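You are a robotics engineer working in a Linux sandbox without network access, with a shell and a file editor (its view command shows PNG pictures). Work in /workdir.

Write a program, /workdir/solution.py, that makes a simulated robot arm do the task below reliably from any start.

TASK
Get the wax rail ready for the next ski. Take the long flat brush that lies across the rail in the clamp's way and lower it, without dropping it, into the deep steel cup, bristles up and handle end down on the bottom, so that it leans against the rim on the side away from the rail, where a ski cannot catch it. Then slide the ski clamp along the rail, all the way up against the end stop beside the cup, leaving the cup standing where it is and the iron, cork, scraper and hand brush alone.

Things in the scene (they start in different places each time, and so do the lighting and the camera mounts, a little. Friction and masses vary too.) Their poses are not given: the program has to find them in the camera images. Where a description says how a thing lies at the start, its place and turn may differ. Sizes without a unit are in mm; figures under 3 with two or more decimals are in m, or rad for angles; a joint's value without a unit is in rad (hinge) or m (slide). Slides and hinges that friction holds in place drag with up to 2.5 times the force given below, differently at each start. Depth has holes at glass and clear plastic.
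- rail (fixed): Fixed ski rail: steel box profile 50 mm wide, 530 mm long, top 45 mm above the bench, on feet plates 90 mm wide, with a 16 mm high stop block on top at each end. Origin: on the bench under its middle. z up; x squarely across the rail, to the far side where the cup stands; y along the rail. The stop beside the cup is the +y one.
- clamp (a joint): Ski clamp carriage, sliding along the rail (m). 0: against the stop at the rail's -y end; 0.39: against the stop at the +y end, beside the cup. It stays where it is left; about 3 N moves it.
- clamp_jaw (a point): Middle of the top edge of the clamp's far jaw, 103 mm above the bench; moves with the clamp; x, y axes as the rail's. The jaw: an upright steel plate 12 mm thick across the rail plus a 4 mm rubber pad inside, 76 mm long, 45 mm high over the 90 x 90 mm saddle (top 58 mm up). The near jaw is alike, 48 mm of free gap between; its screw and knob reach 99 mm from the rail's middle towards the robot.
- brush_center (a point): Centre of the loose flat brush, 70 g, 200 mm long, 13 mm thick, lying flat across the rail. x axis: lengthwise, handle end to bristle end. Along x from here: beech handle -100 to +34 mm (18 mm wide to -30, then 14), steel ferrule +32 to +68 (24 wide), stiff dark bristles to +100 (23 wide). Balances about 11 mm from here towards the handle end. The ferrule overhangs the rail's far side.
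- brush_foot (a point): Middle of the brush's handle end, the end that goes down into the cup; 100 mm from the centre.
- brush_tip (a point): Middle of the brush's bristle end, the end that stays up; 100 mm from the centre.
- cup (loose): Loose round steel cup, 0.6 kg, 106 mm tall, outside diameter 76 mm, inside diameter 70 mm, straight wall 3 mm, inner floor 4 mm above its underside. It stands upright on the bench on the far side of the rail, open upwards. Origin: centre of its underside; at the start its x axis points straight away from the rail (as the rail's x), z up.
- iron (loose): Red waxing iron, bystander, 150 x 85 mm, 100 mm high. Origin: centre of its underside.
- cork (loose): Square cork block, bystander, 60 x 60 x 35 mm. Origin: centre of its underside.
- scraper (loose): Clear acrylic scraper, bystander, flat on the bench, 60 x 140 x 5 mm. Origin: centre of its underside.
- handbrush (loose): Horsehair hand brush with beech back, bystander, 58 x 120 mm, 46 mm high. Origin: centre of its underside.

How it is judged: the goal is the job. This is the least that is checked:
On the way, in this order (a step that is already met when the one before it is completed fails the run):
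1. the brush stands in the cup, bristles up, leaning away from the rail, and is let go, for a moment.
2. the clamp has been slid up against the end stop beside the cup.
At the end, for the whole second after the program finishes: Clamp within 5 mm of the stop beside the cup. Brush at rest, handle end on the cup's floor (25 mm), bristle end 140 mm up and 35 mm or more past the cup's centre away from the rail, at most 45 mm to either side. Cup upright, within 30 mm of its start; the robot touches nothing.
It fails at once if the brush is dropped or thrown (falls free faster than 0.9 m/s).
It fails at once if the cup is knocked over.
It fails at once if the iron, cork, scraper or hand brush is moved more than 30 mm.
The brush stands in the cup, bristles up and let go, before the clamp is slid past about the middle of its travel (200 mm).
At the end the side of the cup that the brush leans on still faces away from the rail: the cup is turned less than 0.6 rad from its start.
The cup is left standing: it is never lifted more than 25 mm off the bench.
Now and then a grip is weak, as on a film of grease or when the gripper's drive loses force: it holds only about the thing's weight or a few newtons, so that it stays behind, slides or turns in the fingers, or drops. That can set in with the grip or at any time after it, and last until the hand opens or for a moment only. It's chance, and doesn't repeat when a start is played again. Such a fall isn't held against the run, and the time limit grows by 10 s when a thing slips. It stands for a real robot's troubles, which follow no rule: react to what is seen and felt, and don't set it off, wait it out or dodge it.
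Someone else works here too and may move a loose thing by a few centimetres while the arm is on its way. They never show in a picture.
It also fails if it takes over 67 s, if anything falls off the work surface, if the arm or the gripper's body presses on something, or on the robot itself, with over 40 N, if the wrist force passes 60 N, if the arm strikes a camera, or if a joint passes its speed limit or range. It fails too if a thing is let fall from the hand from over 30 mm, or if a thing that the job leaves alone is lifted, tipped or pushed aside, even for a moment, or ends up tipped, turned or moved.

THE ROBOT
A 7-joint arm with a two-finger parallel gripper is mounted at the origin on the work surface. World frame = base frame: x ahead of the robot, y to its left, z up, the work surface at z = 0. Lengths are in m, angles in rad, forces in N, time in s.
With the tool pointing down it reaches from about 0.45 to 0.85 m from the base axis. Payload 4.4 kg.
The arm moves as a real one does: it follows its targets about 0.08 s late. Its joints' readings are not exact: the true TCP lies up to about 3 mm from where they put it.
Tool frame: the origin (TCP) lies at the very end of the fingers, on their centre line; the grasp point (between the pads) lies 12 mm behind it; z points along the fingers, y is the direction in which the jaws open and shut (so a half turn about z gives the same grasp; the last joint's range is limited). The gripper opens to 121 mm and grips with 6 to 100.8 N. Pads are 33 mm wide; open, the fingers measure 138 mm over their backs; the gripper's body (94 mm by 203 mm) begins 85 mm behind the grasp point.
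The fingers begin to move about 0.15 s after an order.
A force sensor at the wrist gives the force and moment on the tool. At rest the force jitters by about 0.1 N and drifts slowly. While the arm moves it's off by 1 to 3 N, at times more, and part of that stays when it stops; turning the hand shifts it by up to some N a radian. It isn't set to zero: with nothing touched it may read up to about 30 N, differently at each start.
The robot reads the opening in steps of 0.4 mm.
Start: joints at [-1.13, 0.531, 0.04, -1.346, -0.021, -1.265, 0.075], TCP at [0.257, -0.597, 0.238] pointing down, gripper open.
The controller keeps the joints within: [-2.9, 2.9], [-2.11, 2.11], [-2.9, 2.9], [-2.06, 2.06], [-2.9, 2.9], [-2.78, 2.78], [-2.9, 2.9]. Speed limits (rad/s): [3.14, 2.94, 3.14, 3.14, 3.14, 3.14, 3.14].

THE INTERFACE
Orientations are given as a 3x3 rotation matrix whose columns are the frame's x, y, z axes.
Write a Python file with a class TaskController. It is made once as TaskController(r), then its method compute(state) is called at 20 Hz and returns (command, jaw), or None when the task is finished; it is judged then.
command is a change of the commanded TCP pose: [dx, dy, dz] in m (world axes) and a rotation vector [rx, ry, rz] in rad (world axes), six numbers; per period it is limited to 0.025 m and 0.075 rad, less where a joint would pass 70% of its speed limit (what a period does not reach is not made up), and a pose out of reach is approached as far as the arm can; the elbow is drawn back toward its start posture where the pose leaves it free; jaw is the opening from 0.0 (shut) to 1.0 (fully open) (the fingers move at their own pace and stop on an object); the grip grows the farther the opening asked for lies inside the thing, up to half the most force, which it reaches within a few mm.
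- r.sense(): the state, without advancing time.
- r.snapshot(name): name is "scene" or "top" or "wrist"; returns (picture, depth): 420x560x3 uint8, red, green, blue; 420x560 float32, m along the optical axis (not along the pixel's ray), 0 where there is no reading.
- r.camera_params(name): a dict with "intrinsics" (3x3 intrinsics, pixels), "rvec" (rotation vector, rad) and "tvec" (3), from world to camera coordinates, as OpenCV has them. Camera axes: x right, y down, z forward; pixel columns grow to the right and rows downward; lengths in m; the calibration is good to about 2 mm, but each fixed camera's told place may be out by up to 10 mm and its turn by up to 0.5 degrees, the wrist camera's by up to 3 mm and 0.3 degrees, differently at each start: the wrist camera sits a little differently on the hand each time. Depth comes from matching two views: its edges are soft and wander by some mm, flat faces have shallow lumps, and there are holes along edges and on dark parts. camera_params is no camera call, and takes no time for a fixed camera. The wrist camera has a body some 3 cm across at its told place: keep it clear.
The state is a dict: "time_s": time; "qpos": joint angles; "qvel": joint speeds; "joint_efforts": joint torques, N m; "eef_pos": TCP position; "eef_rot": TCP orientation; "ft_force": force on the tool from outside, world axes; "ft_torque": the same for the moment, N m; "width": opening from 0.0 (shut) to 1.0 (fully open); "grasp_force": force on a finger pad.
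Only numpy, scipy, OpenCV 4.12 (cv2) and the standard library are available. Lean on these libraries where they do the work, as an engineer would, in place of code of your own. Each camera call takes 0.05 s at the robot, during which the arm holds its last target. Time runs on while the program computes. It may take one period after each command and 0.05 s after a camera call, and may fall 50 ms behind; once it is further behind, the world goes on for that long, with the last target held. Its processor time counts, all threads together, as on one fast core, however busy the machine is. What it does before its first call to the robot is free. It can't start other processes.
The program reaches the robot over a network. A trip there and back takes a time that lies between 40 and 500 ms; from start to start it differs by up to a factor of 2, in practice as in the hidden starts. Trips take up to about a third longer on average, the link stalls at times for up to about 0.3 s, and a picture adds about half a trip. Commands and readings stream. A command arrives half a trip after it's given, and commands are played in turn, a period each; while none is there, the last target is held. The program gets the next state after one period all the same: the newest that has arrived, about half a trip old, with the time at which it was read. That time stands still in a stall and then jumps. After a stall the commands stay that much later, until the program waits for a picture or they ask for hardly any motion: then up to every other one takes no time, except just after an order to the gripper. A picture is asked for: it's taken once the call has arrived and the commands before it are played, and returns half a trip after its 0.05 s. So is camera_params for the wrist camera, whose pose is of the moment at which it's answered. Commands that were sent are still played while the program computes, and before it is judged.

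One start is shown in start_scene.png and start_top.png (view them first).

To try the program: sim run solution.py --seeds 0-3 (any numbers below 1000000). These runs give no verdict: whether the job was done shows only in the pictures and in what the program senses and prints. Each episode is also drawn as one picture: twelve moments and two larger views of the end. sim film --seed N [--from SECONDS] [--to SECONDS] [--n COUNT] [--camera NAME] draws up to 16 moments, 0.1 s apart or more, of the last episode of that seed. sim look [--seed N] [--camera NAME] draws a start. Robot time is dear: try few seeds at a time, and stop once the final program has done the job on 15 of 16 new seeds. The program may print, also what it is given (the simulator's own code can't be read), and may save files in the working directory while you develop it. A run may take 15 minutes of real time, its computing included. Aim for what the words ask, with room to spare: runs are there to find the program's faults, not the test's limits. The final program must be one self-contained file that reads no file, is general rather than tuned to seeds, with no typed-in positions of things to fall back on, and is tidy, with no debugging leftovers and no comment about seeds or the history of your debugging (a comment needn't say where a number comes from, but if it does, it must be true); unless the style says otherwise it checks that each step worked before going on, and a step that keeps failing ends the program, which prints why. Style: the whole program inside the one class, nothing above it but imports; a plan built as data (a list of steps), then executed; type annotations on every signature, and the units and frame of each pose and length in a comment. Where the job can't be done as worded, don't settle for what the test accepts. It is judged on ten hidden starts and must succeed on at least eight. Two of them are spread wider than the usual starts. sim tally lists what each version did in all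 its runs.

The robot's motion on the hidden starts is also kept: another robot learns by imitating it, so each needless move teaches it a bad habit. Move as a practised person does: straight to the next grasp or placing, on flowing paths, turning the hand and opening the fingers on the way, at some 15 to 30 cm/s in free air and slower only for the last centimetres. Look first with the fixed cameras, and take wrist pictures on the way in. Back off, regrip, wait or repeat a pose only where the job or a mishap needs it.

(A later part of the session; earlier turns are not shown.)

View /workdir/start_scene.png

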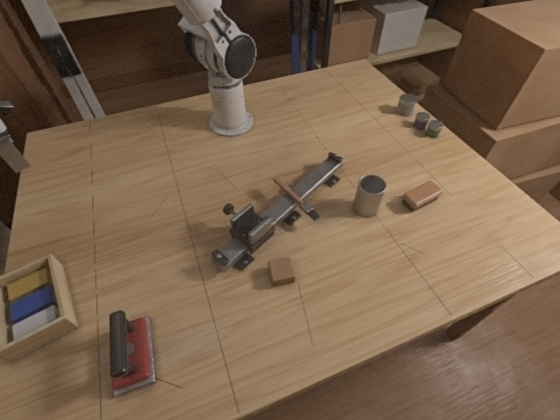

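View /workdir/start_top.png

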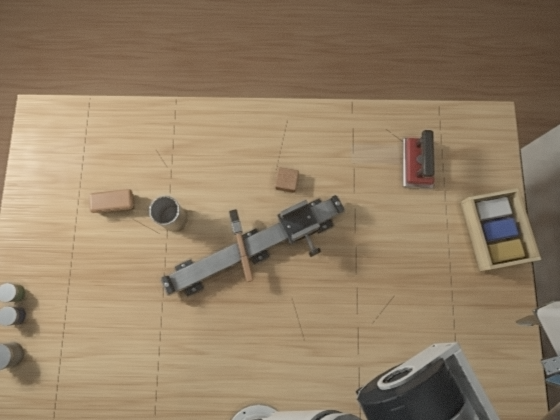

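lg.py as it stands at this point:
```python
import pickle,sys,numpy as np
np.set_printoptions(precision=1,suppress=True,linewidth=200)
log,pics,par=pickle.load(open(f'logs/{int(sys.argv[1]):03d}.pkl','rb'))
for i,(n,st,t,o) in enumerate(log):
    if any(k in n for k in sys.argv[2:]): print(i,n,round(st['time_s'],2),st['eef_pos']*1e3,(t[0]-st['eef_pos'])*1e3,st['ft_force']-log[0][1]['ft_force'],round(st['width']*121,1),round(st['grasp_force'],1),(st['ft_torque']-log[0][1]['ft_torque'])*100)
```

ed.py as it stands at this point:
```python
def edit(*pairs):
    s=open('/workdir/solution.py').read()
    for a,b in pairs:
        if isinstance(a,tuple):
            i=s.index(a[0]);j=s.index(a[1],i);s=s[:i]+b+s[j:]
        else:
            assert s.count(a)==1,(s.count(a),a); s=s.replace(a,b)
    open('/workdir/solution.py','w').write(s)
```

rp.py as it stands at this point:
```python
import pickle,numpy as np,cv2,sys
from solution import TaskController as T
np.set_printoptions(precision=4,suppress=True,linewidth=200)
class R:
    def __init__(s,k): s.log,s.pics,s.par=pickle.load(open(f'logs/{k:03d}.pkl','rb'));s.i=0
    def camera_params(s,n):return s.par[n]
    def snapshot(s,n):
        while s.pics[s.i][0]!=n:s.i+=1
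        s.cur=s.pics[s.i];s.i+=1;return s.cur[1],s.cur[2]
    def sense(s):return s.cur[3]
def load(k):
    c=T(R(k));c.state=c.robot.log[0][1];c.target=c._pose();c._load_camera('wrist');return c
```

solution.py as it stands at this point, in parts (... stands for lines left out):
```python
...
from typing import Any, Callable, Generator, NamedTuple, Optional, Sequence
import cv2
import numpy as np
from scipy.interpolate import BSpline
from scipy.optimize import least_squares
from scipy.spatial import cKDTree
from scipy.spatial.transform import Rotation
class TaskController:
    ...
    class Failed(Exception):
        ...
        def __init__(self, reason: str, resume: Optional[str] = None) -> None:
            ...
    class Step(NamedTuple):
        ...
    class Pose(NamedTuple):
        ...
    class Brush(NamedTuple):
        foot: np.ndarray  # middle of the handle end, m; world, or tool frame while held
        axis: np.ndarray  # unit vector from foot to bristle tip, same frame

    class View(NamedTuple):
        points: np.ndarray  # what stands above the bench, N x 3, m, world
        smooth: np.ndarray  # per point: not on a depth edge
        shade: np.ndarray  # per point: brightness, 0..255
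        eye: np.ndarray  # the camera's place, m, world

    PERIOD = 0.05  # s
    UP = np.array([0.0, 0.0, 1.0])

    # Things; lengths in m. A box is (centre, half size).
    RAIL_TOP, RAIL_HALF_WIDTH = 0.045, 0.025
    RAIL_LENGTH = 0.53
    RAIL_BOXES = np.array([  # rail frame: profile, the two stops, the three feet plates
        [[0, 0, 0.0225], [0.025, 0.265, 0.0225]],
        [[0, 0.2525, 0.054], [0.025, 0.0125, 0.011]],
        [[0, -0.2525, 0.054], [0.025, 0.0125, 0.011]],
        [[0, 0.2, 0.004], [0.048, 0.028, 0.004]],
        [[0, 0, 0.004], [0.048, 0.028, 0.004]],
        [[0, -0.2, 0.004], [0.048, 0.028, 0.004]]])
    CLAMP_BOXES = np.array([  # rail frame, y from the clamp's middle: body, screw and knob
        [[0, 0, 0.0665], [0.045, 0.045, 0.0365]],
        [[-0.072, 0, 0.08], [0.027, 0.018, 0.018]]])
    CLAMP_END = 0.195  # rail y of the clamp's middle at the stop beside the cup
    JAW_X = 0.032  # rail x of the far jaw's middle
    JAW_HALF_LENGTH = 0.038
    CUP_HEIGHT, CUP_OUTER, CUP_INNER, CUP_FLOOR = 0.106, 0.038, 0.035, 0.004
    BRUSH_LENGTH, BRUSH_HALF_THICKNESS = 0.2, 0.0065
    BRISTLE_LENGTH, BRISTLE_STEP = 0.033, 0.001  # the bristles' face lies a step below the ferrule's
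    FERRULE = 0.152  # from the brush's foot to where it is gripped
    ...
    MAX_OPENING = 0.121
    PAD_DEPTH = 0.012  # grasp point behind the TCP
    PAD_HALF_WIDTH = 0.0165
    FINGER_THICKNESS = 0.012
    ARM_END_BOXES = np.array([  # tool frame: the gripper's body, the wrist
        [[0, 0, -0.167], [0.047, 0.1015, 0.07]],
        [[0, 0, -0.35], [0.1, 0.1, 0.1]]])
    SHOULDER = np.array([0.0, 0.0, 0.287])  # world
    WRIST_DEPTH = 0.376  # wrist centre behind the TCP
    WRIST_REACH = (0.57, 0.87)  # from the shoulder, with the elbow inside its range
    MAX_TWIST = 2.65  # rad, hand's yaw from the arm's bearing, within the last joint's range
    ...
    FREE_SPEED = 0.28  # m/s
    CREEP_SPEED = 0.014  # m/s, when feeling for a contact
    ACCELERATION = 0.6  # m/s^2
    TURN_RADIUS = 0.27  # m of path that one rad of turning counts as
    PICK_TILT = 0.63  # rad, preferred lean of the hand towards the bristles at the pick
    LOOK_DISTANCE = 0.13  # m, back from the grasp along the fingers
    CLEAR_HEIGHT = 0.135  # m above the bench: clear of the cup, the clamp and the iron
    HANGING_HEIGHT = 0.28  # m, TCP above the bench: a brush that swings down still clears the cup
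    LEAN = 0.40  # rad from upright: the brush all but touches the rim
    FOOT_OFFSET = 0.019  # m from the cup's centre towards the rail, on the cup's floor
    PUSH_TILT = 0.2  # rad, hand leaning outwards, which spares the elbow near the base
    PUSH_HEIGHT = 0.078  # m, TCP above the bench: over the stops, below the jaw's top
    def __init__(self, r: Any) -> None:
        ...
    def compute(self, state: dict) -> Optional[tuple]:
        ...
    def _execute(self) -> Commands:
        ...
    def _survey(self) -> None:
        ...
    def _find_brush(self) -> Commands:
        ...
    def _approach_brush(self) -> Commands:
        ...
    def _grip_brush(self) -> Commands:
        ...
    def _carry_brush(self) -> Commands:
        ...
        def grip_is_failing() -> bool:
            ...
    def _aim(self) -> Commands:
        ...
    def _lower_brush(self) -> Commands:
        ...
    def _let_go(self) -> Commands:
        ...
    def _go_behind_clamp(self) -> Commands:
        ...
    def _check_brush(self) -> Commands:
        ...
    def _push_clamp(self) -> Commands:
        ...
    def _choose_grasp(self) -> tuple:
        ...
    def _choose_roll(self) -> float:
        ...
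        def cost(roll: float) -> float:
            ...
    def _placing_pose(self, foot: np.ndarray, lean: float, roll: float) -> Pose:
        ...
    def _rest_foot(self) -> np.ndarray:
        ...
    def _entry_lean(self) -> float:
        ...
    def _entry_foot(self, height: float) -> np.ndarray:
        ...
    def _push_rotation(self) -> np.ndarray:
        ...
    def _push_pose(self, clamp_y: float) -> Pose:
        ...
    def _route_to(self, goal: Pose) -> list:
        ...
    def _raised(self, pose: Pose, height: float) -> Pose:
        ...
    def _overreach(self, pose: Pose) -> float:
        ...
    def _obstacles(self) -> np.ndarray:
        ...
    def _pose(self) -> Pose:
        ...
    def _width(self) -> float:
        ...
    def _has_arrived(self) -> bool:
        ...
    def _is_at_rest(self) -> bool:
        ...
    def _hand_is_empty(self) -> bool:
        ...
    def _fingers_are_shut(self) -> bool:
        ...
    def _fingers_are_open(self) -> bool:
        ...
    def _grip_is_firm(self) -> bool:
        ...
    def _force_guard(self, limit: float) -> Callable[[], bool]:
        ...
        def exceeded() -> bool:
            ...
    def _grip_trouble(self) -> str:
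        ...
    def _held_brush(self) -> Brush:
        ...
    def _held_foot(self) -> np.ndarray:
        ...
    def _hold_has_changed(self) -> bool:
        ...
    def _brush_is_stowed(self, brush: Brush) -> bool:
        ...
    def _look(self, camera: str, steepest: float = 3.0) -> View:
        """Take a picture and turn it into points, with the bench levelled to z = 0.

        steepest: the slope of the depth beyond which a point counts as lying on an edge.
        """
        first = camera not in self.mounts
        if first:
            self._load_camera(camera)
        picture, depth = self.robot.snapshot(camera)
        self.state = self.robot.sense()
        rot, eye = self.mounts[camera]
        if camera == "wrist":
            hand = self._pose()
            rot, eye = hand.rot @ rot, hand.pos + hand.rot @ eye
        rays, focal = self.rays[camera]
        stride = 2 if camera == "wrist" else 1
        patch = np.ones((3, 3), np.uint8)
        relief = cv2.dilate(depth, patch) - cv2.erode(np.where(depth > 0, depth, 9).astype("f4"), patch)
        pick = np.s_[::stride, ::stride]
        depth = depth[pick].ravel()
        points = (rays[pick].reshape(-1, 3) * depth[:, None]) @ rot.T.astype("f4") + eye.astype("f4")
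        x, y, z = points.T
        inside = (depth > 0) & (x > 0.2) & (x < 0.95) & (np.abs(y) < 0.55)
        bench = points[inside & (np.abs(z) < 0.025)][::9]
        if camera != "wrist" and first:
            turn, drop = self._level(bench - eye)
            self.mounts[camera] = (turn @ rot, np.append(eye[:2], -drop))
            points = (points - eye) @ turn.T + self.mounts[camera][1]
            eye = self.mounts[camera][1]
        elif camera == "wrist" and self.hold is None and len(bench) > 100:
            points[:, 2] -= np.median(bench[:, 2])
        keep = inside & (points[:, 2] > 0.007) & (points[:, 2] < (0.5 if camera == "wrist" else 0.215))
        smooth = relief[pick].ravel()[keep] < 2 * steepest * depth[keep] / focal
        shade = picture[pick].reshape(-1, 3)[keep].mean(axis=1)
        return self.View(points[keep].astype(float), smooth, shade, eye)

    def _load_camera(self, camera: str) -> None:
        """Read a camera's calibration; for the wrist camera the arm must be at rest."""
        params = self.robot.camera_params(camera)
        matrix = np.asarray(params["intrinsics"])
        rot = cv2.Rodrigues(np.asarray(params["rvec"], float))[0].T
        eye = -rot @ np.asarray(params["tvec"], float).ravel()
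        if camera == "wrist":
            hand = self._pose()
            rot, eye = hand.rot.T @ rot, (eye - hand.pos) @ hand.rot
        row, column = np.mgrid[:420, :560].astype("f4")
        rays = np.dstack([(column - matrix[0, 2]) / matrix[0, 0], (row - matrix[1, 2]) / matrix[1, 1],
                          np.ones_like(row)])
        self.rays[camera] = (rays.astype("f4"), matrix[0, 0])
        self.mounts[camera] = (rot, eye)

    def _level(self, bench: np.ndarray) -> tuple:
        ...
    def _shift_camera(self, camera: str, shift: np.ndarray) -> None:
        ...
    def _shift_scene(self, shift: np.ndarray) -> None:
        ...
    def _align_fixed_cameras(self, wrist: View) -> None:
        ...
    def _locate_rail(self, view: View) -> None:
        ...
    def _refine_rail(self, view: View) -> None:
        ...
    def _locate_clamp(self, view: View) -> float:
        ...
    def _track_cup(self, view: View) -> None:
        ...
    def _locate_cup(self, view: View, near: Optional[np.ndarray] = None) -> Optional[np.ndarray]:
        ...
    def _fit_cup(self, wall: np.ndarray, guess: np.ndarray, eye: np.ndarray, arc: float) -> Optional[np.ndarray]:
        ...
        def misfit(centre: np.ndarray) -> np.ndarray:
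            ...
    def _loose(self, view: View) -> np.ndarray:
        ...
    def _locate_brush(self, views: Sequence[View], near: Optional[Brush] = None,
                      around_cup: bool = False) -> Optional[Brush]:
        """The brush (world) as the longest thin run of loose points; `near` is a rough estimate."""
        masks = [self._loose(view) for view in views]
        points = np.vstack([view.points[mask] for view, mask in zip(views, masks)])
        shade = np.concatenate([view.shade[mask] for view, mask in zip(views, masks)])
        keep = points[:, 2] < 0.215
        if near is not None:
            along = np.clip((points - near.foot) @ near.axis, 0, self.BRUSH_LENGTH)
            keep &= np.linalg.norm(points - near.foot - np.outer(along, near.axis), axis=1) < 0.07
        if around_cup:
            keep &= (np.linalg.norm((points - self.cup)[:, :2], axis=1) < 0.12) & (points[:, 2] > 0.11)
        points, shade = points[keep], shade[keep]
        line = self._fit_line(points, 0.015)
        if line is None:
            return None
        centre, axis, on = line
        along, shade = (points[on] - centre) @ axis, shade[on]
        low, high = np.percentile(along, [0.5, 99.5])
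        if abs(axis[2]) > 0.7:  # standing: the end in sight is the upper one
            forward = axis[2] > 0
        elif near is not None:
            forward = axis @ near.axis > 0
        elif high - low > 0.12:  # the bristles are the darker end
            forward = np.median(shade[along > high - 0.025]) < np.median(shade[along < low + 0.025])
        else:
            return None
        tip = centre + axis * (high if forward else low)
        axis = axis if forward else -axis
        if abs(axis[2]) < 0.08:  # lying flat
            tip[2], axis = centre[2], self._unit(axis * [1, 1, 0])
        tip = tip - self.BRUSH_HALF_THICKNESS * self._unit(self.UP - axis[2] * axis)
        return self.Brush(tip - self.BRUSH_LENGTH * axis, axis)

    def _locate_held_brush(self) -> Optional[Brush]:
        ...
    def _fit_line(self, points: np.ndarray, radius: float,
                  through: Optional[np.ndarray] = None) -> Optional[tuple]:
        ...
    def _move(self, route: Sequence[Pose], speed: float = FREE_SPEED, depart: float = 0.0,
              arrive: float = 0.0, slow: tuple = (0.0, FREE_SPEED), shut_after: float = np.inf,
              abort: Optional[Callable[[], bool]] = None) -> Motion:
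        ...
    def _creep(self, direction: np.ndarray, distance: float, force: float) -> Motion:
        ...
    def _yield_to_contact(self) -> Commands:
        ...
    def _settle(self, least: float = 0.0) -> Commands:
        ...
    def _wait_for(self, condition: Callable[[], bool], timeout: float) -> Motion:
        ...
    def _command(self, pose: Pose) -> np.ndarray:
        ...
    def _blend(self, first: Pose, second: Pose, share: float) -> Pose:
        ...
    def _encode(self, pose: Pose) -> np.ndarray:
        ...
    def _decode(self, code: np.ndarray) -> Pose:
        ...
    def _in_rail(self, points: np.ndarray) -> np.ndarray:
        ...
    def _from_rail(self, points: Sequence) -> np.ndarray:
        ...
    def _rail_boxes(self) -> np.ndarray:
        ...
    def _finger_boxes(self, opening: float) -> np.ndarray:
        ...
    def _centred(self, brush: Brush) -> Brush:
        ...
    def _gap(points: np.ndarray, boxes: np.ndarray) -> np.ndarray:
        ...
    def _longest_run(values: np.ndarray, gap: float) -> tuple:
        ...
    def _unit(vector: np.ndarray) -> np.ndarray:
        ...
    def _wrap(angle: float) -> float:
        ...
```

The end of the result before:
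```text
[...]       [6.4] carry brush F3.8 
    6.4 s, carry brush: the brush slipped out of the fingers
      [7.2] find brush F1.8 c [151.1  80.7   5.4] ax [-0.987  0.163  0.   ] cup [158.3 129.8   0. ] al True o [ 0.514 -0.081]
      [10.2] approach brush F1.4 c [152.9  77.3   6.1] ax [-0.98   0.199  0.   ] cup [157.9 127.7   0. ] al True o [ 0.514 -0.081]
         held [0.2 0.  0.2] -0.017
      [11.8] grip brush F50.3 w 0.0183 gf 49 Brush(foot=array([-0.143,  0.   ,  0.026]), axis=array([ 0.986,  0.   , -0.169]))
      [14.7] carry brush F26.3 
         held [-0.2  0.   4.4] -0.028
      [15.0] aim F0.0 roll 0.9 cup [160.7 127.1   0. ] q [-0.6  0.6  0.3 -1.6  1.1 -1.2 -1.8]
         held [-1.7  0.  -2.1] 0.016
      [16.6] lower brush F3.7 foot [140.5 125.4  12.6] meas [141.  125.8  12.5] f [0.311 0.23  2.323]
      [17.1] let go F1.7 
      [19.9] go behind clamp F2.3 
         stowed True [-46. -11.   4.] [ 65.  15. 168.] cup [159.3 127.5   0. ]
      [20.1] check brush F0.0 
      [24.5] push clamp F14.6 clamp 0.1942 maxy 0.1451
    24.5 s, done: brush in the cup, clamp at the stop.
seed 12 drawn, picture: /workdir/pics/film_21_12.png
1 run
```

```bash
cd /workdir; sim film --seed 12 --from 9.5 --to 13.5 --n 8 --camera wrist; sim film --seed 12 --from 5.5 --to 13.5 --n 16 --camera scene; python3 lg.py 11 grip carry | sed -n 75,125p; sim tally | tail -4
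```

```text
picture: /workdir/pics/part_0_12.png
picture: /workdir/pics/part_1_12.png
194 grip brush 11.03 [599.7  21.7  26. ] [  2.   -1.  -11.6] [ 0.6  0.3 -0.7] 33.9 0.0 [  32.8  -23.1 -158.6]
195 grip brush 11.08 [600.1  21.1  21.1] [ 2.  -0.6 -9.7] [ 0.4  0.2 -0.7] 33.9 0.0 [  30.4  -23.7 -157.6]
196 grip brush 11.13 [600.2  20.7  17.6] [ 2.3 -0.4 -9.2] [ 0.3  0.1 -0.2] 33.9 0.0 [  31.4  -20.9 -157.7]
197 grip brush 11.18 [600.6  20.5  15. ] [ 2.2 -0.3 -8.9] [ 0.  -0.3 -0.4] 33.9 0.0 [  30.6  -20.2 -156.1]
198 grip brush 11.23 [601.5  20.4  12.7] [ 1.4 -0.3 -7.4] [0.1 0.2 0.6] 33.9 0.0 [  31.1  -21.4 -158.4]
199 grip brush 11.28 [602.3  20.2  10.2] [ 0.6 -0.1 -4.9] [-1.8  0.7  5.2] 33.9 2.8 [  39.   -11.5 -157.9]
200 grip brush 11.33 [603.3  19.9   8.7] [-0.5  0.2 -3.4] [-14.7   3.   48. ] 33.9 23.8 [ 100.3   42.1 -134.8]
201 grip brush 11.38 [604.9  19.6   8.7] [-2.   0.5 -3.3] [-9.9  1.7 38. ] 33.9 18.4 [  69.3    5.5 -143.5]
202 grip brush 11.43 [605.5  19.5   8.8] [-2.6  0.6 -3.5] [-8.5  1.3 32.8] 33.9 15.6 [  57.9    9.3 -147.2]
203 grip brush 11.47 [605.5  19.6   8.9] [-2.6  0.5 -3.6] [-7.7  0.9 29.7] 33.9 14.1 [  44.    -2.8 -151.4]
204 grip brush 11.53 [606.3  20.5   9. ] [-3.4 -0.4 -3.7] [-2.   3.3 23.3] 30.4 19.6 [  75.9  -92.9 -118.6]
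205 grip brush 11.58 [607.7  21.1   9.3] [-4.8 -1.  -4. ] [ 1.   2.2 22.5] 24.0 22.1 [  48.9 -150.5 -129.7]
206 carry brush 11.62 [608.3  21.1   9.5] [-5.4 -1.  -2.9] [ 0.1  1.7 25.2] 18.7 48.1 [  40.5 -131.  -133.9]
207 carry brush 11.8 [608.4  21.    9.6] [-5.5 -0.9 -1.2] [-0.3  2.6 24.1] 18.3 49.5 [  58.9 -130.4 -125.7]
208 carry brush 11.86 [608.4  21.    9.6] [-5.5 -0.9  2.4] [-0.2  1.5 22.4] 18.3 49.0 [  34.7 -127.5 -127.4]
209 carry brush 11.9 [608.2  21.1   9.7] [-5.2 -1.   7.5] [ 1.8  1.6 13.7] 18.3 46.9 [  44.8 -123.7 -134.9]
210 carry brush 11.95 [606.8  21.   10. ] [-3.8 -0.8 13.8] [1.1 1.  3.3] 17.5 46.7 [  45.   -67.7 -146.8]
211 carry brush 12.01 [603.9  20.5  11.5] [-0.8 -0.2 20.5] [ 0.2 -0.3 -1.2] 17.1 47.2 [  30.7  -32.6 -158. ]
212 carry brush 12.06 [602.2  20.1  14.9] [ 1.2  0.2 26.6] [-0.3 -0.5 -2. ] 17.1 47.4 [  32.3   -9.7 -158.7]
213 carry brush 12.1 [601.5  20.1  19.7] [ 2.1  0.4 33. ] [-0.1  0.4 -2. ] 17.1 47.4 [  40.4   -9.  -158.2]
214 carry brush 12.15 [601.6  19.9  27.4] [ 2.5  0.9 37.8] [-0.1  0.4 -1.2] 17.1 47.4 [  35.8  -15.9 -159.2]
215 carry brush 12.2 [602.1  20.   36.8] [ 2.7  1.2 42.1] [-0.1  0.6 -1.8] 17.1 47.4 [  34.   -17.7 -159.2]
216 carry brush 12.26 [602.7  20.3  49.5] [ 3.1  1.4 43.3] [-0.4 -0.1 -1. ] 17.1 47.4 [  36.9  -18.3 -158.3]
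217 carry brush 12.31 [603.4  20.7  61.5] [ 3.4  1.5 45.2] [ 0.4  0.8 -0.8] 17.1 47.4 [  35.8  -19.4 -157.8]
218 carry brush 12.35 [604.1  21.1  71.7] [ 4.1  1.9 48.7] [ 0.6  0.3 -2.3] 17.1 47.4 [  34.8  -16.8 -159.5]
219 carry brush 12.41 [604.9  21.8  87.3] [ 5.   2.1 47. ] [-0.6  0.8 -1.9] 17.1 47.4 [  34.3  -16.6 -159.2]
220 carry brush 12.46 [606.   22.6 101.4] [ 5.7  2.4 46.6] [-0.2  0.9 -1.5] 17.1 47.4 [  35.   -16.2 -161.9]
221 carry brush 12.51 [607.5  23.4 115.7] [ 6.5  2.9 45.9] [ 0.1  0.9 -0.1] 17.1 47.4 [  31.5  -17.8 -162.4]
222 carry brush 12.56 [609.2  24.3 129.8] [ 7.2  3.3 43.8] [ 0.5  1.4 -0.9] 17.1 47.4 [  31.9  -18.5 -166.9]
223 carry brush 12.61 [611.1  25.4 143.7] [ 7.8  3.5 40.3] [-0.5  1.1  0.4] 17.1 47.4 [  31.1  -19.7 -168. ]
224 carry brush 12.66 [613.2  26.7 157.4] [ 8.1  3.5 35.7] [-0.7  0.5  0.1] 17.1 47.4 [  28.5  -18.8 -172.2]
225 carry brush 12.71 [615.8  27.9 170.5] [ 7.9  3.7 30.7] [-0.1  1.2 -0.5] 17.1 47.4 [  24.9  -20.7 -175.2]
226 carry brush 12.76 [618.4  28.9 182. ] [ 7.6  3.9 26.3] [-0.2  0.5  1.2] 17.1 47.4 [  22.2  -22.9 -176.3]
227 carry brush 12.8 [620.5  29.8 190.4] [ 8.   4.4 24.4] [-0.5  0.2  1.4] 17.1 47.4 [  18.7  -21.2 -181.5]
228 carry brush 12.86 [623.2  31.  200.3] [ 7.7  4.5 20.2] [-0.1 -0.4  0.9] 17.1 47.4 [  15.2  -19.3 -184.8]
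229 carry brush 12.88 [624.   31.4 202.8] [ 9.3  5.4 22.9] [0.3 0.4 1.1] 17.1 47.4 [  14.   -18.8 -183.7]
230 carry brush 12.88 [624.   31.4 202.8] [11.7  6.7 27.7] [0.3 0.4 1.1] 17.1 47.4 [  14.   -18.8 -183.7]
231 carry brush 13.01 [630.   34.3 219.6] [ 8.   5.1 15.3] [0.5 0.3 1.4] 17.1 47.4 [  16.9  -21.9 -192.8]
232 carry brush 13.06 [631.7  34.2 223.1] [ 8.7  6.5 15.8] [ 0.8 -1.1 -1.1] 17.1 47.4 [ -11.2  -20.7 -194.1]
233 carry brush 13.11 [633.1  36.2 226.7] [ 9.8  5.8 15.8] [-0.2  1.1 -0.9] 17.1 47.4 [   4.   -10.5 -188.8]
234 carry brush 13.16 [635.1  38.3 231.1] [10.2  5.  14.7] [ 0.1  0.5 -1.1] 17.1 47.4 [   1.   -13.9 -192.4]
235 carry brush 13.2 [637.2  39.5 235. ] [10.5  5.2 13.8] [ 0.3 -0.1 -0.3] 17.1 47.4 [  -2.   -16.1 -196. ]
236 carry brush 13.25 [639.8  40.7 239.5] [10.3  5.4 12. ] [ 0.9 -0.8  0.1] 17.1 47.4 [ -10.1  -16.6 -199.9]
237 carry brush 13.31 [642.7  41.9 244.1] [9.8 5.4 9.9] [ 0.7  0.3 -1.1] 17.1 47.4 [ -13.9  -16.2 -198.9]
238 carry brush 13.36 [645.1  43.1 247.5] [9.8 5.5 8.8] [ 0.9  0.7 -0.7] 17.1 47.4 [ -18.5  -14.9 -200.8]
239 carry brush 13.4 [647.1  44.2 250.1] [10.2  5.8  8.4] [-0.2  0.6 -0.6] 17.1 47.4 [ -22.7  -12.1 -202.2]
240 carry brush 13.45 [649.4  45.5 252.8] [10.2  5.8  7.5] [-0.1  0.1 -0.8] 17.1 47.4 [ -23.7  -14.2 -201.2]
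241 carry brush 13.5 [651.8  46.8 255.3] [10.2  5.9  6.7] [-0.3 -0.6 -0.6] 17.1 47.4 [ -30.4  -11.5 -204.6]
242 carry brush 13.56 [654.6  48.2 258. ] [9.8 5.7 5.6] [ 0.2 -0.6 -0.2] 17.1 47.4 [ -36.5   -9.9 -204.1]
243 carry brush 13.61 [657.   49.6 260. ] [9.9 5.7 4.9] [ 0.7  0.2 -0.9] 17.1 47.4 [ -41.    -7.5 -204.3]
244 carry brush 13.66 [659.4  50.9 261.8] [9.9 5.7 4.2] [-0.8 -0.3 -1.1] 17.1 47.4 [ -46.7   -6.  -205.5]
version 5, inj_10.py: 1 runs, on seeds 10; peak wrist force 14 N, highest fall 44 mm, largest shift of a thing to be left alone 11 mm
version 6, inj_11.py: 1 runs, on seeds 11; peak wrist force 20 N, highest fall 81 mm, largest shift of a thing to be left alone 0 mm
version 7, inj_12.py: 1 runs, on seeds 12; peak wrist force 40 N, highest fall 77 mm, largest shift of a thing to be left alone 2 mm
The program as it stands hasn't run.
```

View /workdir/pics/part_0_12.png

View /workdir/pics/film_19_10.png

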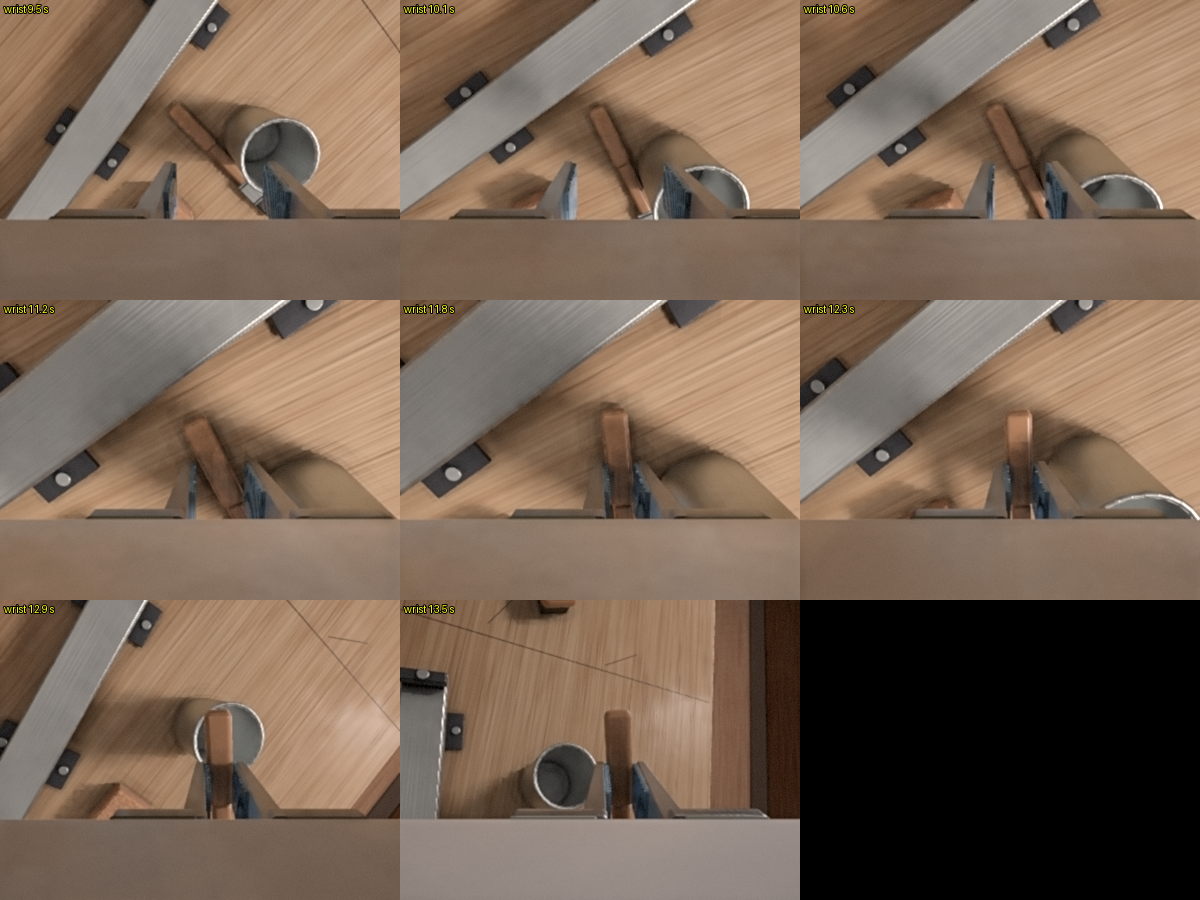

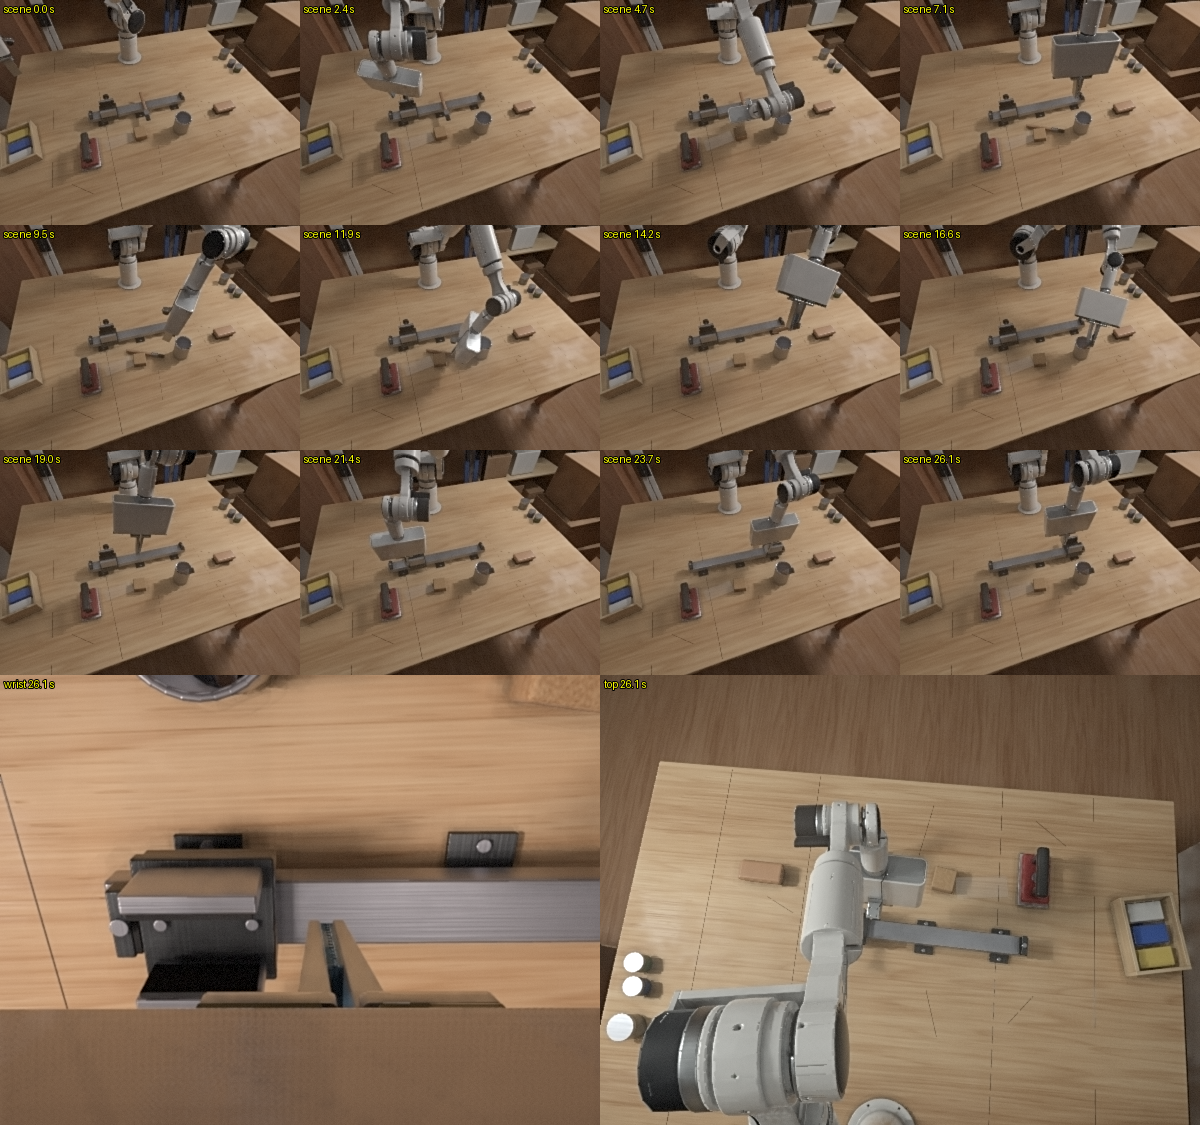

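```bash
cd /workdir; export OMP_NUM_THREADS=1 OPENBLAS_NUM_THREADS=1; python3 - <<'E'
from ed import edit
edit(
("        shade: np.ndarray  # per point: brightness, 0..255\n","        colour: np.ndarray  # per point: (warmth, brightness), each as a share of the bench's\n"),
("        bench = points[inside & (np.abs(z) < 0.025)][::9]\n","        on_bench = np.nonzero(inside & (np.abs(z) < 0.025))[0][::9]\n        bench = points[on_bench]\n"),
(("        shade = picture[pick]","    def _load_camera"),'''        pixels = picture[pick].reshape(-1, 3)
        wood = self._colour(pixels[on_bench if len(on_bench) > 100 else np.s_[::9]])
        colour = self._colour(pixels[keep]) / np.maximum(np.median(wood, axis=0), 0.05)
        return self.View(points[keep].astype(float), smooth, colour, eye)

    @staticmethod
    def _colour(pixels: np.ndarray) -> np.ndarray:
        """Per pixel: (warmth, brightness). Beech is warm; steel and bristles are grey."""
        red, _, blue = pixels.T + 1.0
        return np.column_stack([(red - blue) / (red + blue), red + blue])

'''),
("view.shade[mask]","view.colour[mask, 1]"),
)
E
cat > t3.py <<'E'
from rp import *
np.set_printoptions(precision=1)
def prof(c,v,b,tag):
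    m=c._loose(v);P=v.points[m];C=v.colour[m];s=(P-b.foot)@b.axis;d=np.linalg.norm(P-b.foot-np.outer(s,b.axis),axis=1);o=d<.016
    for j in(0,1):print(tag,'WB'[j],' '.join('%4.1f'%np.median(C[o&(abs(s-x)<.005),j]) if (o&(abs(s-x)<.005)).any() else '   .' for x in np.arange(-.015,.22,.01)))
for k in (0,3,5,6,8,9,10,11):
    c=load(k);c._survey();vs=c.views;list(c._find_brush())
    for v,n in zip(vs,'st'):prof(c,v,c.brush,f'{k} {n}')
    w=c._look('wrist');c._track_cup(c._look('scene'));c._align_fixed_cameras(w);c._refine_rail(w);prof(c,w,c._locate_brush([w],c.brush),f'{k} w')
    if k>=9:
        vs=[c._look(n) for n in('scene','top','wrist')];b=c._locate_brush(vs)
        for v,n in zip(vs+[c._look('wrist')],'STWW'):prof(c,v,b,f'{k} {n}')
    c.robot.i=len(c.robot.pics)-3;vs=[c._look(n) for n in('scene','top')];b=c._locate_brush(vs,around_cup=True)
    for v,n in zip(vs,'st'):prof(c,v,b,f'{k}c{n}')
    print()
E
python3 t3.py
```

```text
0 s W    .    .  1.5  1.3  1.4  1.3  1.3  1.3  1.3  1.3  1.1  1.0  0.9  1.0  0.9  0.8  0.6  0.2  0.1  0.1  0.3  0.4  0.6    .
0 s B    .    .  0.7  0.8  0.7  0.8  0.8  0.8  0.8  0.6  0.8  0.8  0.9  0.9  0.8  0.9  0.6  0.8  0.8  0.7  0.4  0.4  0.4    .
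0 t W    .    .  1.2  1.2  1.3  1.2  1.1  1.1  1.0  1.0  0.9  0.9  1.0  1.0  1.1  0.7  0.2  0.1  0.2  0.2  0.2  0.4    .    .
0 t B    .    .  0.8  0.8  0.7  0.8  0.8  0.8  0.8  0.8  0.7  0.7  0.8  0.9  0.8  0.7  0.8  0.8  0.6  0.4  0.4  0.4    .    .
0 w W    .    .    .    .    .    .    .    .  1.3  1.3  1.3  1.3  1.3  1.3  1.3  0.6  0.2  0.2  0.2  0.3  0.3  0.3  0.5    .
0 w B    .    .    .    .    .    .    .    .  0.9  0.9  0.9  0.9  0.9  0.9  0.9  0.8  1.0  1.0  0.9  0.5  0.5  0.5  0.4    .
0cs W    .    .    .    .    .    .    .    .    .    .    .    .    .    .    .    .    .    .  1.2    .  0.7  0.5  0.5    .
0cs B    .    .    .    .    .    .    .    .    .    .    .    .    .    .    .    .    .    .  0.3    .  0.3  0.3  0.4    .
0ct W    .    .    .    .    .    .    .    .    .    .    .    .    .    .  1.0  1.1  0.9  0.8  0.9  1.2  1.0  0.9    .    .
0ct B    .    .    .    .    .    .    .    .    .    .    .    .    .    .  0.5  0.5  0.5  0.5  0.5  0.3  0.3  0.4    .    .

3 s W    .    .    .  1.3  1.2  1.2  1.2  1.1  1.1  1.0  0.9  1.0  1.0  0.9  1.0  0.8  0.3  0.2  0.2  0.4  0.5  0.5  0.6    .
3 s B    .    .    .  0.8  0.8  0.8  0.8  0.9  0.9  0.9  0.9  0.7  0.7  0.8  0.8  0.7  0.9  0.9  0.9  0.5  0.5  0.5  0.5    .
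3 t W    .    .    .  1.2  1.2  1.2  1.1  1.1  1.0  0.9  0.9  0.9  0.9  0.9  1.0  0.7  0.2  0.1  0.1  0.3  0.3  0.4  0.8    .
3 t B    .    .    .  0.9  0.9  0.9  0.9  0.9  0.9  0.8  0.9  1.0  1.0  1.0  0.9  0.8  0.8  0.8  0.8  0.4  0.4  0.4  0.4    .
3 w W    .    .    .    .    .    .  1.1  1.1  1.1  1.1  1.1  1.1  1.1  1.1  1.1  0.4  0.2  0.2  0.2  0.2  0.2  0.2  0.7    .
3 w B    .    .    .    .    .    .  1.0  1.0  1.0  1.0  1.0  1.0  1.0  1.0  1.1  0.9  1.1  1.1  0.7  0.6  0.6  0.6  0.3    .
3cs W    .    .    .    .    .    .    .    .    .    .    .    .    .    .  1.2  1.3  1.0  0.9  1.0  0.8  1.0  1.0  0.9    .
3cs B    .    .    .    .    .    .    .    .    .    .    .    .    .    .  0.4  0.4  0.5  0.5  0.5  0.6  0.5  0.5  0.5    .
3ct W    .    .    .    .    .    .    .    .    .    .    .    .    .    .  1.0  0.8  0.7  0.6  0.5  0.5  0.9  0.9    .    .
3ct B    .    .    .    .    .    .    .    .    .    .    .    .    .    .  0.8  0.7  0.6  0.6  0.6  0.5  0.2  0.3    .    .

5 s W    .    .    .    .  1.3  1.3  1.3  1.3  1.4  1.3  1.0  0.9  0.9  0.9  0.9  0.6  0.1 -0.0 -0.0  0.1  0.2  0.2  0.4    .
5 s B    .    .    .    .  0.9  0.9  0.9  0.8  0.8  0.7  0.9  0.8  0.8  0.9  1.0  0.8  1.1  1.1  1.0  0.5  0.5  0.5  0.4    .
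5 t W    .    .    .  1.3  1.3  1.3  1.2  1.2  1.1  1.1  1.0  1.0  1.0  1.0  1.0  0.8  0.2  0.0  0.1  0.2  0.3  0.4    .    .
5 t B    .    .    .  0.9  0.9  0.9  0.9  0.9  0.9  0.8  0.9  0.8  0.9  0.9  1.0  0.9  0.8  0.8  0.8  0.5  0.4  0.4    .    .
5 w W    .    .    .    .    .  1.3  1.3  1.3  1.3  1.4  1.3  1.3  1.3  1.3  1.3  0.7  0.2  0.2  0.2  0.3  0.3  0.3  0.9    .
5 w B    .    .    .    .    .  0.9  0.9  0.9  0.9  0.9  0.9  0.9  0.9  0.9  0.9  0.9  0.9  1.0  0.7  0.4  0.5  0.5  0.3    .
5cs W  0.7    .    .    .    .    .    .    .    .    .    .    .    .    .    .    .    .  0.3  0.4  0.9  1.4  0.9    .    .
5cs B  1.0    .    .    .    .    .    .    .    .    .    .    .    .    .    .    .    .  0.6  0.6  0.3  0.3  0.3    .    .
5ct W    .    .    .    .    .    .    .    .    .    .    .    .    .    .  1.2  1.1  0.8  0.7  0.7  1.6  1.5  0.9  1.0    .
5ct B    .    .    .    .    .    .    .    .    .    .    .    .    .    .  0.5  0.5  0.6  0.6  0.5  0.2  0.2  0.3  0.4    .

6 s W    .    .    .  1.1  1.0  1.0  1.0  1.0  1.0  1.0  0.9  0.7  0.7  0.7  0.6  0.5  0.1  0.1  0.1  0.3  0.3  0.3  0.4    .
6 s B    .    .    .  1.0  1.0  1.0  1.0  1.0  1.0  0.7  0.8  0.8  0.9  1.0  1.1  1.0  1.8  1.8  1.5  0.8  0.8  0.9  0.8    .
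6 t W    .    .  1.2  1.2  1.2  1.2  1.2  1.2  1.1  0.9  0.8  0.8  0.9  1.0  1.1  0.8  0.3  0.2  0.2  0.5  0.6  0.8    .    .
6 t B    .    .  0.9  0.9  0.9  0.9  0.9  0.9  0.9  0.9  0.9  0.9  1.0  1.0  0.9  0.8  0.9  0.9  0.9  0.5  0.5  0.5    .    .
6 w W    .    .    .    .    .    .    .  1.3  1.3  1.2  1.3  1.2  1.2  1.2  1.2  0.4  0.2  0.2  0.2  0.3  0.3  0.3  1.4    .
6 w B    .    .    .    .    .    .    .  0.9  0.9  0.9  0.9  0.9  0.9  1.0  0.9  0.8  1.0  1.1  0.7  0.5  0.5  0.5  0.3    .
6cs W    .    .    .    .    .    .    .    .    .    .    .    .    .    .  1.0  0.9  0.7  0.8  0.8  0.9  0.8  0.9  0.8    .
6cs B    .    .    .    .    .    .    .    .    .    .    .    .    .    .  0.6  0.6  0.7  0.7  0.6  0.5  0.5  0.5  0.5    .
6ct W    .    .    .    .    .    .    .    .    .    .    .    .    .    .    .    .    .    .    .  0.4  0.7  0.8    .    .
6ct B    .    .    .    .    .    .    .    .    .    .    .    .    .    .    .    .    .    .    .  0.7  0.4  0.4    .    .

8 s W    .    .  1.2  1.3  1.3  1.3  1.3  1.3  1.3  1.2  1.1  1.0  1.0  0.9  0.9  0.7  0.2  0.0  0.0  0.1  0.2  0.4  0.6    .
8 s B    .    .  0.8  0.9  0.9  0.8  0.8  0.9  0.8  0.8  0.9  0.9  0.9  0.8  0.8  0.8  0.9  1.0  0.9  0.6  0.4  0.4  0.4    .
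8 t W    .    .  1.3  1.2  1.2  1.2  1.1  1.1  1.1  1.0  0.9  0.9  0.9  0.9  1.1  0.9  0.2  0.0  0.0  0.2  0.3  0.5    .    .
8 t B    .    .  0.8  0.9  0.9  0.9  0.9  0.9  0.9  0.8  0.8  0.8  0.8  0.8  0.7  0.7  0.9  0.9  0.9  0.4  0.4  0.4    .    .
8 w W    .    .    .  1.2  1.2  1.2  1.2  1.2  1.1  1.2  1.2  1.2  1.2  1.2  1.2  0.6  0.3  0.3  0.3  0.5  0.5  0.6  1.1    .
8 w B    .    .    .  1.0  1.0  1.0  1.0  1.0  1.0  1.0  1.0  1.0  1.0  1.0  0.9  0.8  0.8  0.8  0.8  0.5  0.5  0.5  0.4    .
8cs W    .    .    .    .    .    .    .    .    .    .    .    .    .    .    .    .    .    .    .    .    .  0.3  0.3    .
8cs B    .    .    .    .    .    .    .    .    .    .    .    .    .    .    .    .    .    .    .    .    .  0.4  0.4    .
8ct W    .    .    .    .    .    .    .    .    .    .    .    .    .    .  1.0  0.7  0.5  0.5  0.5  0.8  0.6  0.7    .    .
8ct B    .    .    .    .    .    .    .    .    .    .    .    .    .    .  0.7  0.6  0.7  0.7  0.6  0.3  0.4  0.3    .    .

9 s W    .    .    .  1.3  1.2  1.2  1.2  1.2  1.2  1.2  1.0  0.9  0.9  0.9  0.9  0.7  0.4  0.1  0.1  0.5  0.6  0.7  1.0    .
9 s B    .    .    .  0.8  0.9  0.9  0.9  0.8  0.8  0.8  0.9  0.9  0.8  0.8  0.9  0.9  0.8  0.8  0.8  0.5  0.5  0.5  0.4    .
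9 t W    .    .    .  1.1  1.1  1.1  1.1  1.1  1.1  1.0  0.8  0.9  0.9  0.9  1.0  0.9  0.4  0.1  0.1  0.3  0.5  0.6  0.9    .
9 t B    .    .    .  0.9  0.9  0.9  0.9  0.9  0.9  0.8  0.7  0.7  0.8  0.9  0.9  0.9  0.8  0.9  0.9  0.6  0.5  0.5  0.4    .
9 w W    .    .    .  1.2  1.2  1.2  1.3  1.3  1.2  1.2  1.2  1.2  1.2  1.2  1.2  0.4  0.2  0.2  0.2  0.3  0.3  0.3  1.3    .
9 w B    .    .    .  0.9  0.9  0.9  0.9  0.9  0.9  1.0  0.9  0.9  0.9  0.9  0.9  0.7  0.7  0.7  0.7  0.4  0.4  0.4  0.2    .
9 S W    .    .  1.2  1.3  1.0  1.0  1.1  1.0  1.1    .  1.0    .    .  1.5  1.1  1.0  0.6  0.5  0.4  0.9  1.1  1.3    .    .
9 S B    .    .  0.6  0.6  0.9  0.9  0.9  0.9  0.9    .  1.0    .    .  0.6  0.8  0.6  0.6  0.7  0.8  0.4  0.4  0.4    .    .
9 T W    .    .  1.2  1.1  1.1  1.1  1.1  1.1  1.1    .  1.2  1.4    .  1.1  1.0  0.8  0.4  0.3  0.6  0.9  1.0  1.1  1.1    .
9 T B    .    .  0.8  0.8  0.9  0.9  0.9  0.9  0.9    .  0.7  0.6    .  0.9  0.9  0.7  0.8  0.9  0.7  0.4  0.4  0.4  0.5    .
9 W W    .    .    .    .    .    .    .    .    .    .    .    .    .    .    .    .    .    .    .    .  0.4  0.5  0.7    .
9 W B    .    .    .    .    .    .    .    .    .    .    .    .    .    .    .    .    .    .    .    .  0.3  0.3  0.3    .
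9 W W    .    .    .    .    .    .    .  1.1    .    .    .  1.2    .  1.1  1.1  0.1  0.1  0.1  0.1  0.3  0.4  0.5    .    .
9 W B    .    .    .    .    .    .    .  1.0    .    .    .  0.6    .  1.0  0.9  0.9  1.0  0.9  0.5  0.3  0.3  0.3    .    .
9cs W    .    .    .    .    .    .    .    .    .    .    .    .    .    .    .    .    .    .  0.4    .  0.7  0.8  0.8    .
9cs B    .    .    .    .    .    .    .    .    .    .    .    .    .    .    .    .    .    .  0.7    .  0.5  0.5  0.5    .
9ct W    .    .    .    .    .    .    .    .    .    .    .    .    .    .  1.0  1.0  0.9  0.9    .  1.5  1.6    .    .    .
9ct B    .    .    .    .    .    .    .    .    .    .    .    .    .    .  0.7  0.6  0.6  0.6    .  0.4  0.3    .    .    .

10 s W    .    .    .  2.0  1.2  1.2  1.2  1.2  1.1  0.9  0.9  0.9  0.9  1.0  1.1  1.0  0.5  0.3  0.2  0.1  0.4  0.4  0.4    .
10 s B    .    .    .  0.5  0.8  0.8  0.8  0.8  0.8  0.8  0.8  0.8  0.8  0.7  0.6  0.6  0.8  0.9  0.9  0.9  0.3  0.3  0.4    .
10 t W    .    .    .  1.3  1.2  1.1  1.1  1.1  1.0  0.9  0.9  0.9  0.8  0.8  0.8  0.9  0.3  0.1  0.1  0.1  0.2  0.3    .    .
10 t B    .    .    .  0.7  0.8  0.8  0.9  0.9  0.9  0.8  0.8  0.9  0.9  0.8  0.9  0.9  0.9  1.0  1.1  0.8  0.4  0.4    .    .
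10 w W    .    .    .    .  1.1  1.1  1.2  1.1  1.1  1.2  1.1  1.1  1.1  1.1  1.1  0.5  0.2  0.2  0.2  0.3  0.3  0.3  0.4    .
10 w B    .    .    .    .  0.9  0.9  0.9  0.9  0.9  0.9  0.9  0.9  0.9  0.9  0.9  0.9  1.0  1.0  0.9  0.4  0.5  0.5  0.4    .
10 S W    .    .  1.2  1.2  1.6  1.6  1.4  1.2  1.3  1.2  1.2  1.2  1.2  1.2  1.1  0.7  0.2  0.1  0.2  0.3  0.3  0.6  1.4    .
10 S B    .    .  0.8  0.8  0.5  0.4  0.5  0.6  0.6  0.7  0.8  0.8  0.8  0.8  0.7  0.7  1.0  1.0  0.8  0.4  0.4  0.4  0.4    .
10 T W    .    .  1.0  0.9  1.0    .    .  0.9    .    .    .    .  1.0  0.9  0.9    .    .    .    .    .    .    .    .    .
10 T B    .    .  0.9  0.8  0.8    .    .  0.7    .    .    .    .  1.0  1.0  1.0    .    .    .    .    .    .    .    .    .
10 W W    .    .    .    .    .    .    .    .    .    .    .    .    .    .    .    .    .    .    .    .    .    .    .    .
10 W B    .    .    .    .    .    .    .    .    .    .    .    .    .    .    .    .    .    .    .    .    .    .    .    .
10 W W    .    .    .    .  1.2  1.2  1.3  1.3  1.2  1.2  1.2  1.3  1.2  1.2  1.2  0.4  0.2  0.2  0.3  0.3  0.3  0.4    .    .
10 W B    .    .    .    .  0.7  0.7  0.7  0.7  0.7  0.8  0.8  0.8  0.8  0.8  0.8  0.7  0.8  0.8  0.5  0.4  0.4  0.4    .    .
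10cs W    .    .    .    .    .    .    .    .    .    .    .    .    .    .  0.9  1.0  0.7  0.5  0.5  1.1  1.3  1.3  1.2    .
10cs B    .    .    .    .    .    .    .    .    .    .    .    .    .    .  0.4  0.4  0.6  0.7  0.7  0.3  0.2  0.2  0.2    .
10ct W    .    .    .    .    .    .    .    .    .    .    .    .    .    .  1.0    .    .  0.7    .    .  1.2  1.4    .    .
10ct B    .    .    .    .    .    .    .    .    .    .    .    .    .    .  0.6    .    .  0.8    .    .  0.3  0.3    .    .

11 s W    .    .    .  1.1  1.1  1.2  1.2  1.1  1.0  0.9  0.9  0.9  0.9  0.9  0.9  0.4  0.0  0.0  0.0  0.1  0.2  0.4  1.1    .
11 s B    .    .    .  0.9  0.9  0.8  0.8  1.0  1.0  0.9  0.9  0.9  1.0  1.0  1.0  1.0  1.2  1.2  1.2  0.6  0.5  0.5  0.5    .
11 t W    .    .    .  1.2  1.2  1.1  1.1  1.0  0.9  0.9  0.9  0.9  1.0  1.1  1.0  0.3  0.0  0.0  0.1  0.2  0.3  0.7    .    .
11 t B    .    .    .  1.0  1.0  1.0  1.0  1.0  0.9  0.9  0.9  1.0  1.0  1.0  1.0  0.9  1.0  1.1  0.8  0.5  0.5  0.5    .    .
11 w W    .    .    .    .    .    .    .    .  1.2  1.2  1.1  1.1  1.1  1.2  1.2  0.3  0.1  0.1  0.1  0.2  0.2  0.2  0.6    .
11 w B    .    .    .    .    .    .    .    .  1.0  1.0  1.0  1.0  1.0  1.0  1.0  1.0  1.3  1.3  1.2  0.6  0.5  0.5  0.5    .
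11 S W    .    .  0.5  0.3  0.2  0.1  0.1  0.1  0.7    .  1.2  1.2  1.5  1.6  1.4  1.3  1.3  1.2  1.3  1.3  1.3  1.2  1.2  1.0
11 S B    .    .  0.4  0.4  0.4  1.0  1.0  1.0  0.6    .  0.7  0.7  0.5  0.4  0.5  0.5  0.6  0.6  0.6  0.6  0.6  0.7  0.7  0.8
11 T W    .    .    .    .    .    .    .    .    .    .  1.5  1.3  1.5  1.3  1.2  1.2  1.2  1.2  1.2  1.4  1.2  1.3  2.3    .
11 T B    .    .    .    .    .    .    .    .    .    .  0.5  0.7  0.6  0.5  0.5  0.6  0.6  0.6  0.6  0.6  0.6  0.6  0.3    .
11 W W    .  0.9  0.3  0.3  0.3  0.1  0.2  0.2  0.2    .    .    .    .  1.4  1.4  1.4  1.4  1.3    .    .    .    .    .    .
11 W B    .  0.5  0.5  0.5  0.4  1.0  1.0  1.0  0.9    .    .    .    .  0.5  0.5  0.5  0.5  0.5    .    .    .    .    .    .
11 W W    .    .    .    .    .    .    .    .    .    .  1.2  1.2  1.3  1.2  1.3  1.2  1.2  1.2  1.2  1.3  1.3  1.3    .    .
11 W B    .    .    .    .    .    .    .    .    .    .  1.0  0.9  0.7  0.6  0.6  0.6  0.7  0.7  0.7  0.7  0.7  0.7    .    .
11cs W    .    .    .    .    .    .    .    .    .    .    .    .    .    .    .    .    .  0.9  1.1  1.5    .    .    .    .
11cs B    .    .    .    .    .    .    .    .    .    .    .    .    .    .    .    .    .  0.6  0.6  0.5    .    .    .    .
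11ct W    .    .    .    .    .    .    .    .    .    .    .    .    .    .  0.7  1.1  1.4  1.6  1.7  1.7  1.8    .  1.4    .
11ct B    .    .    .    .    .    .    .    .    .    .    .    .    .    .  0.6  0.6  0.6  0.6  0.6  0.6  0.6    .  0.7    .
```

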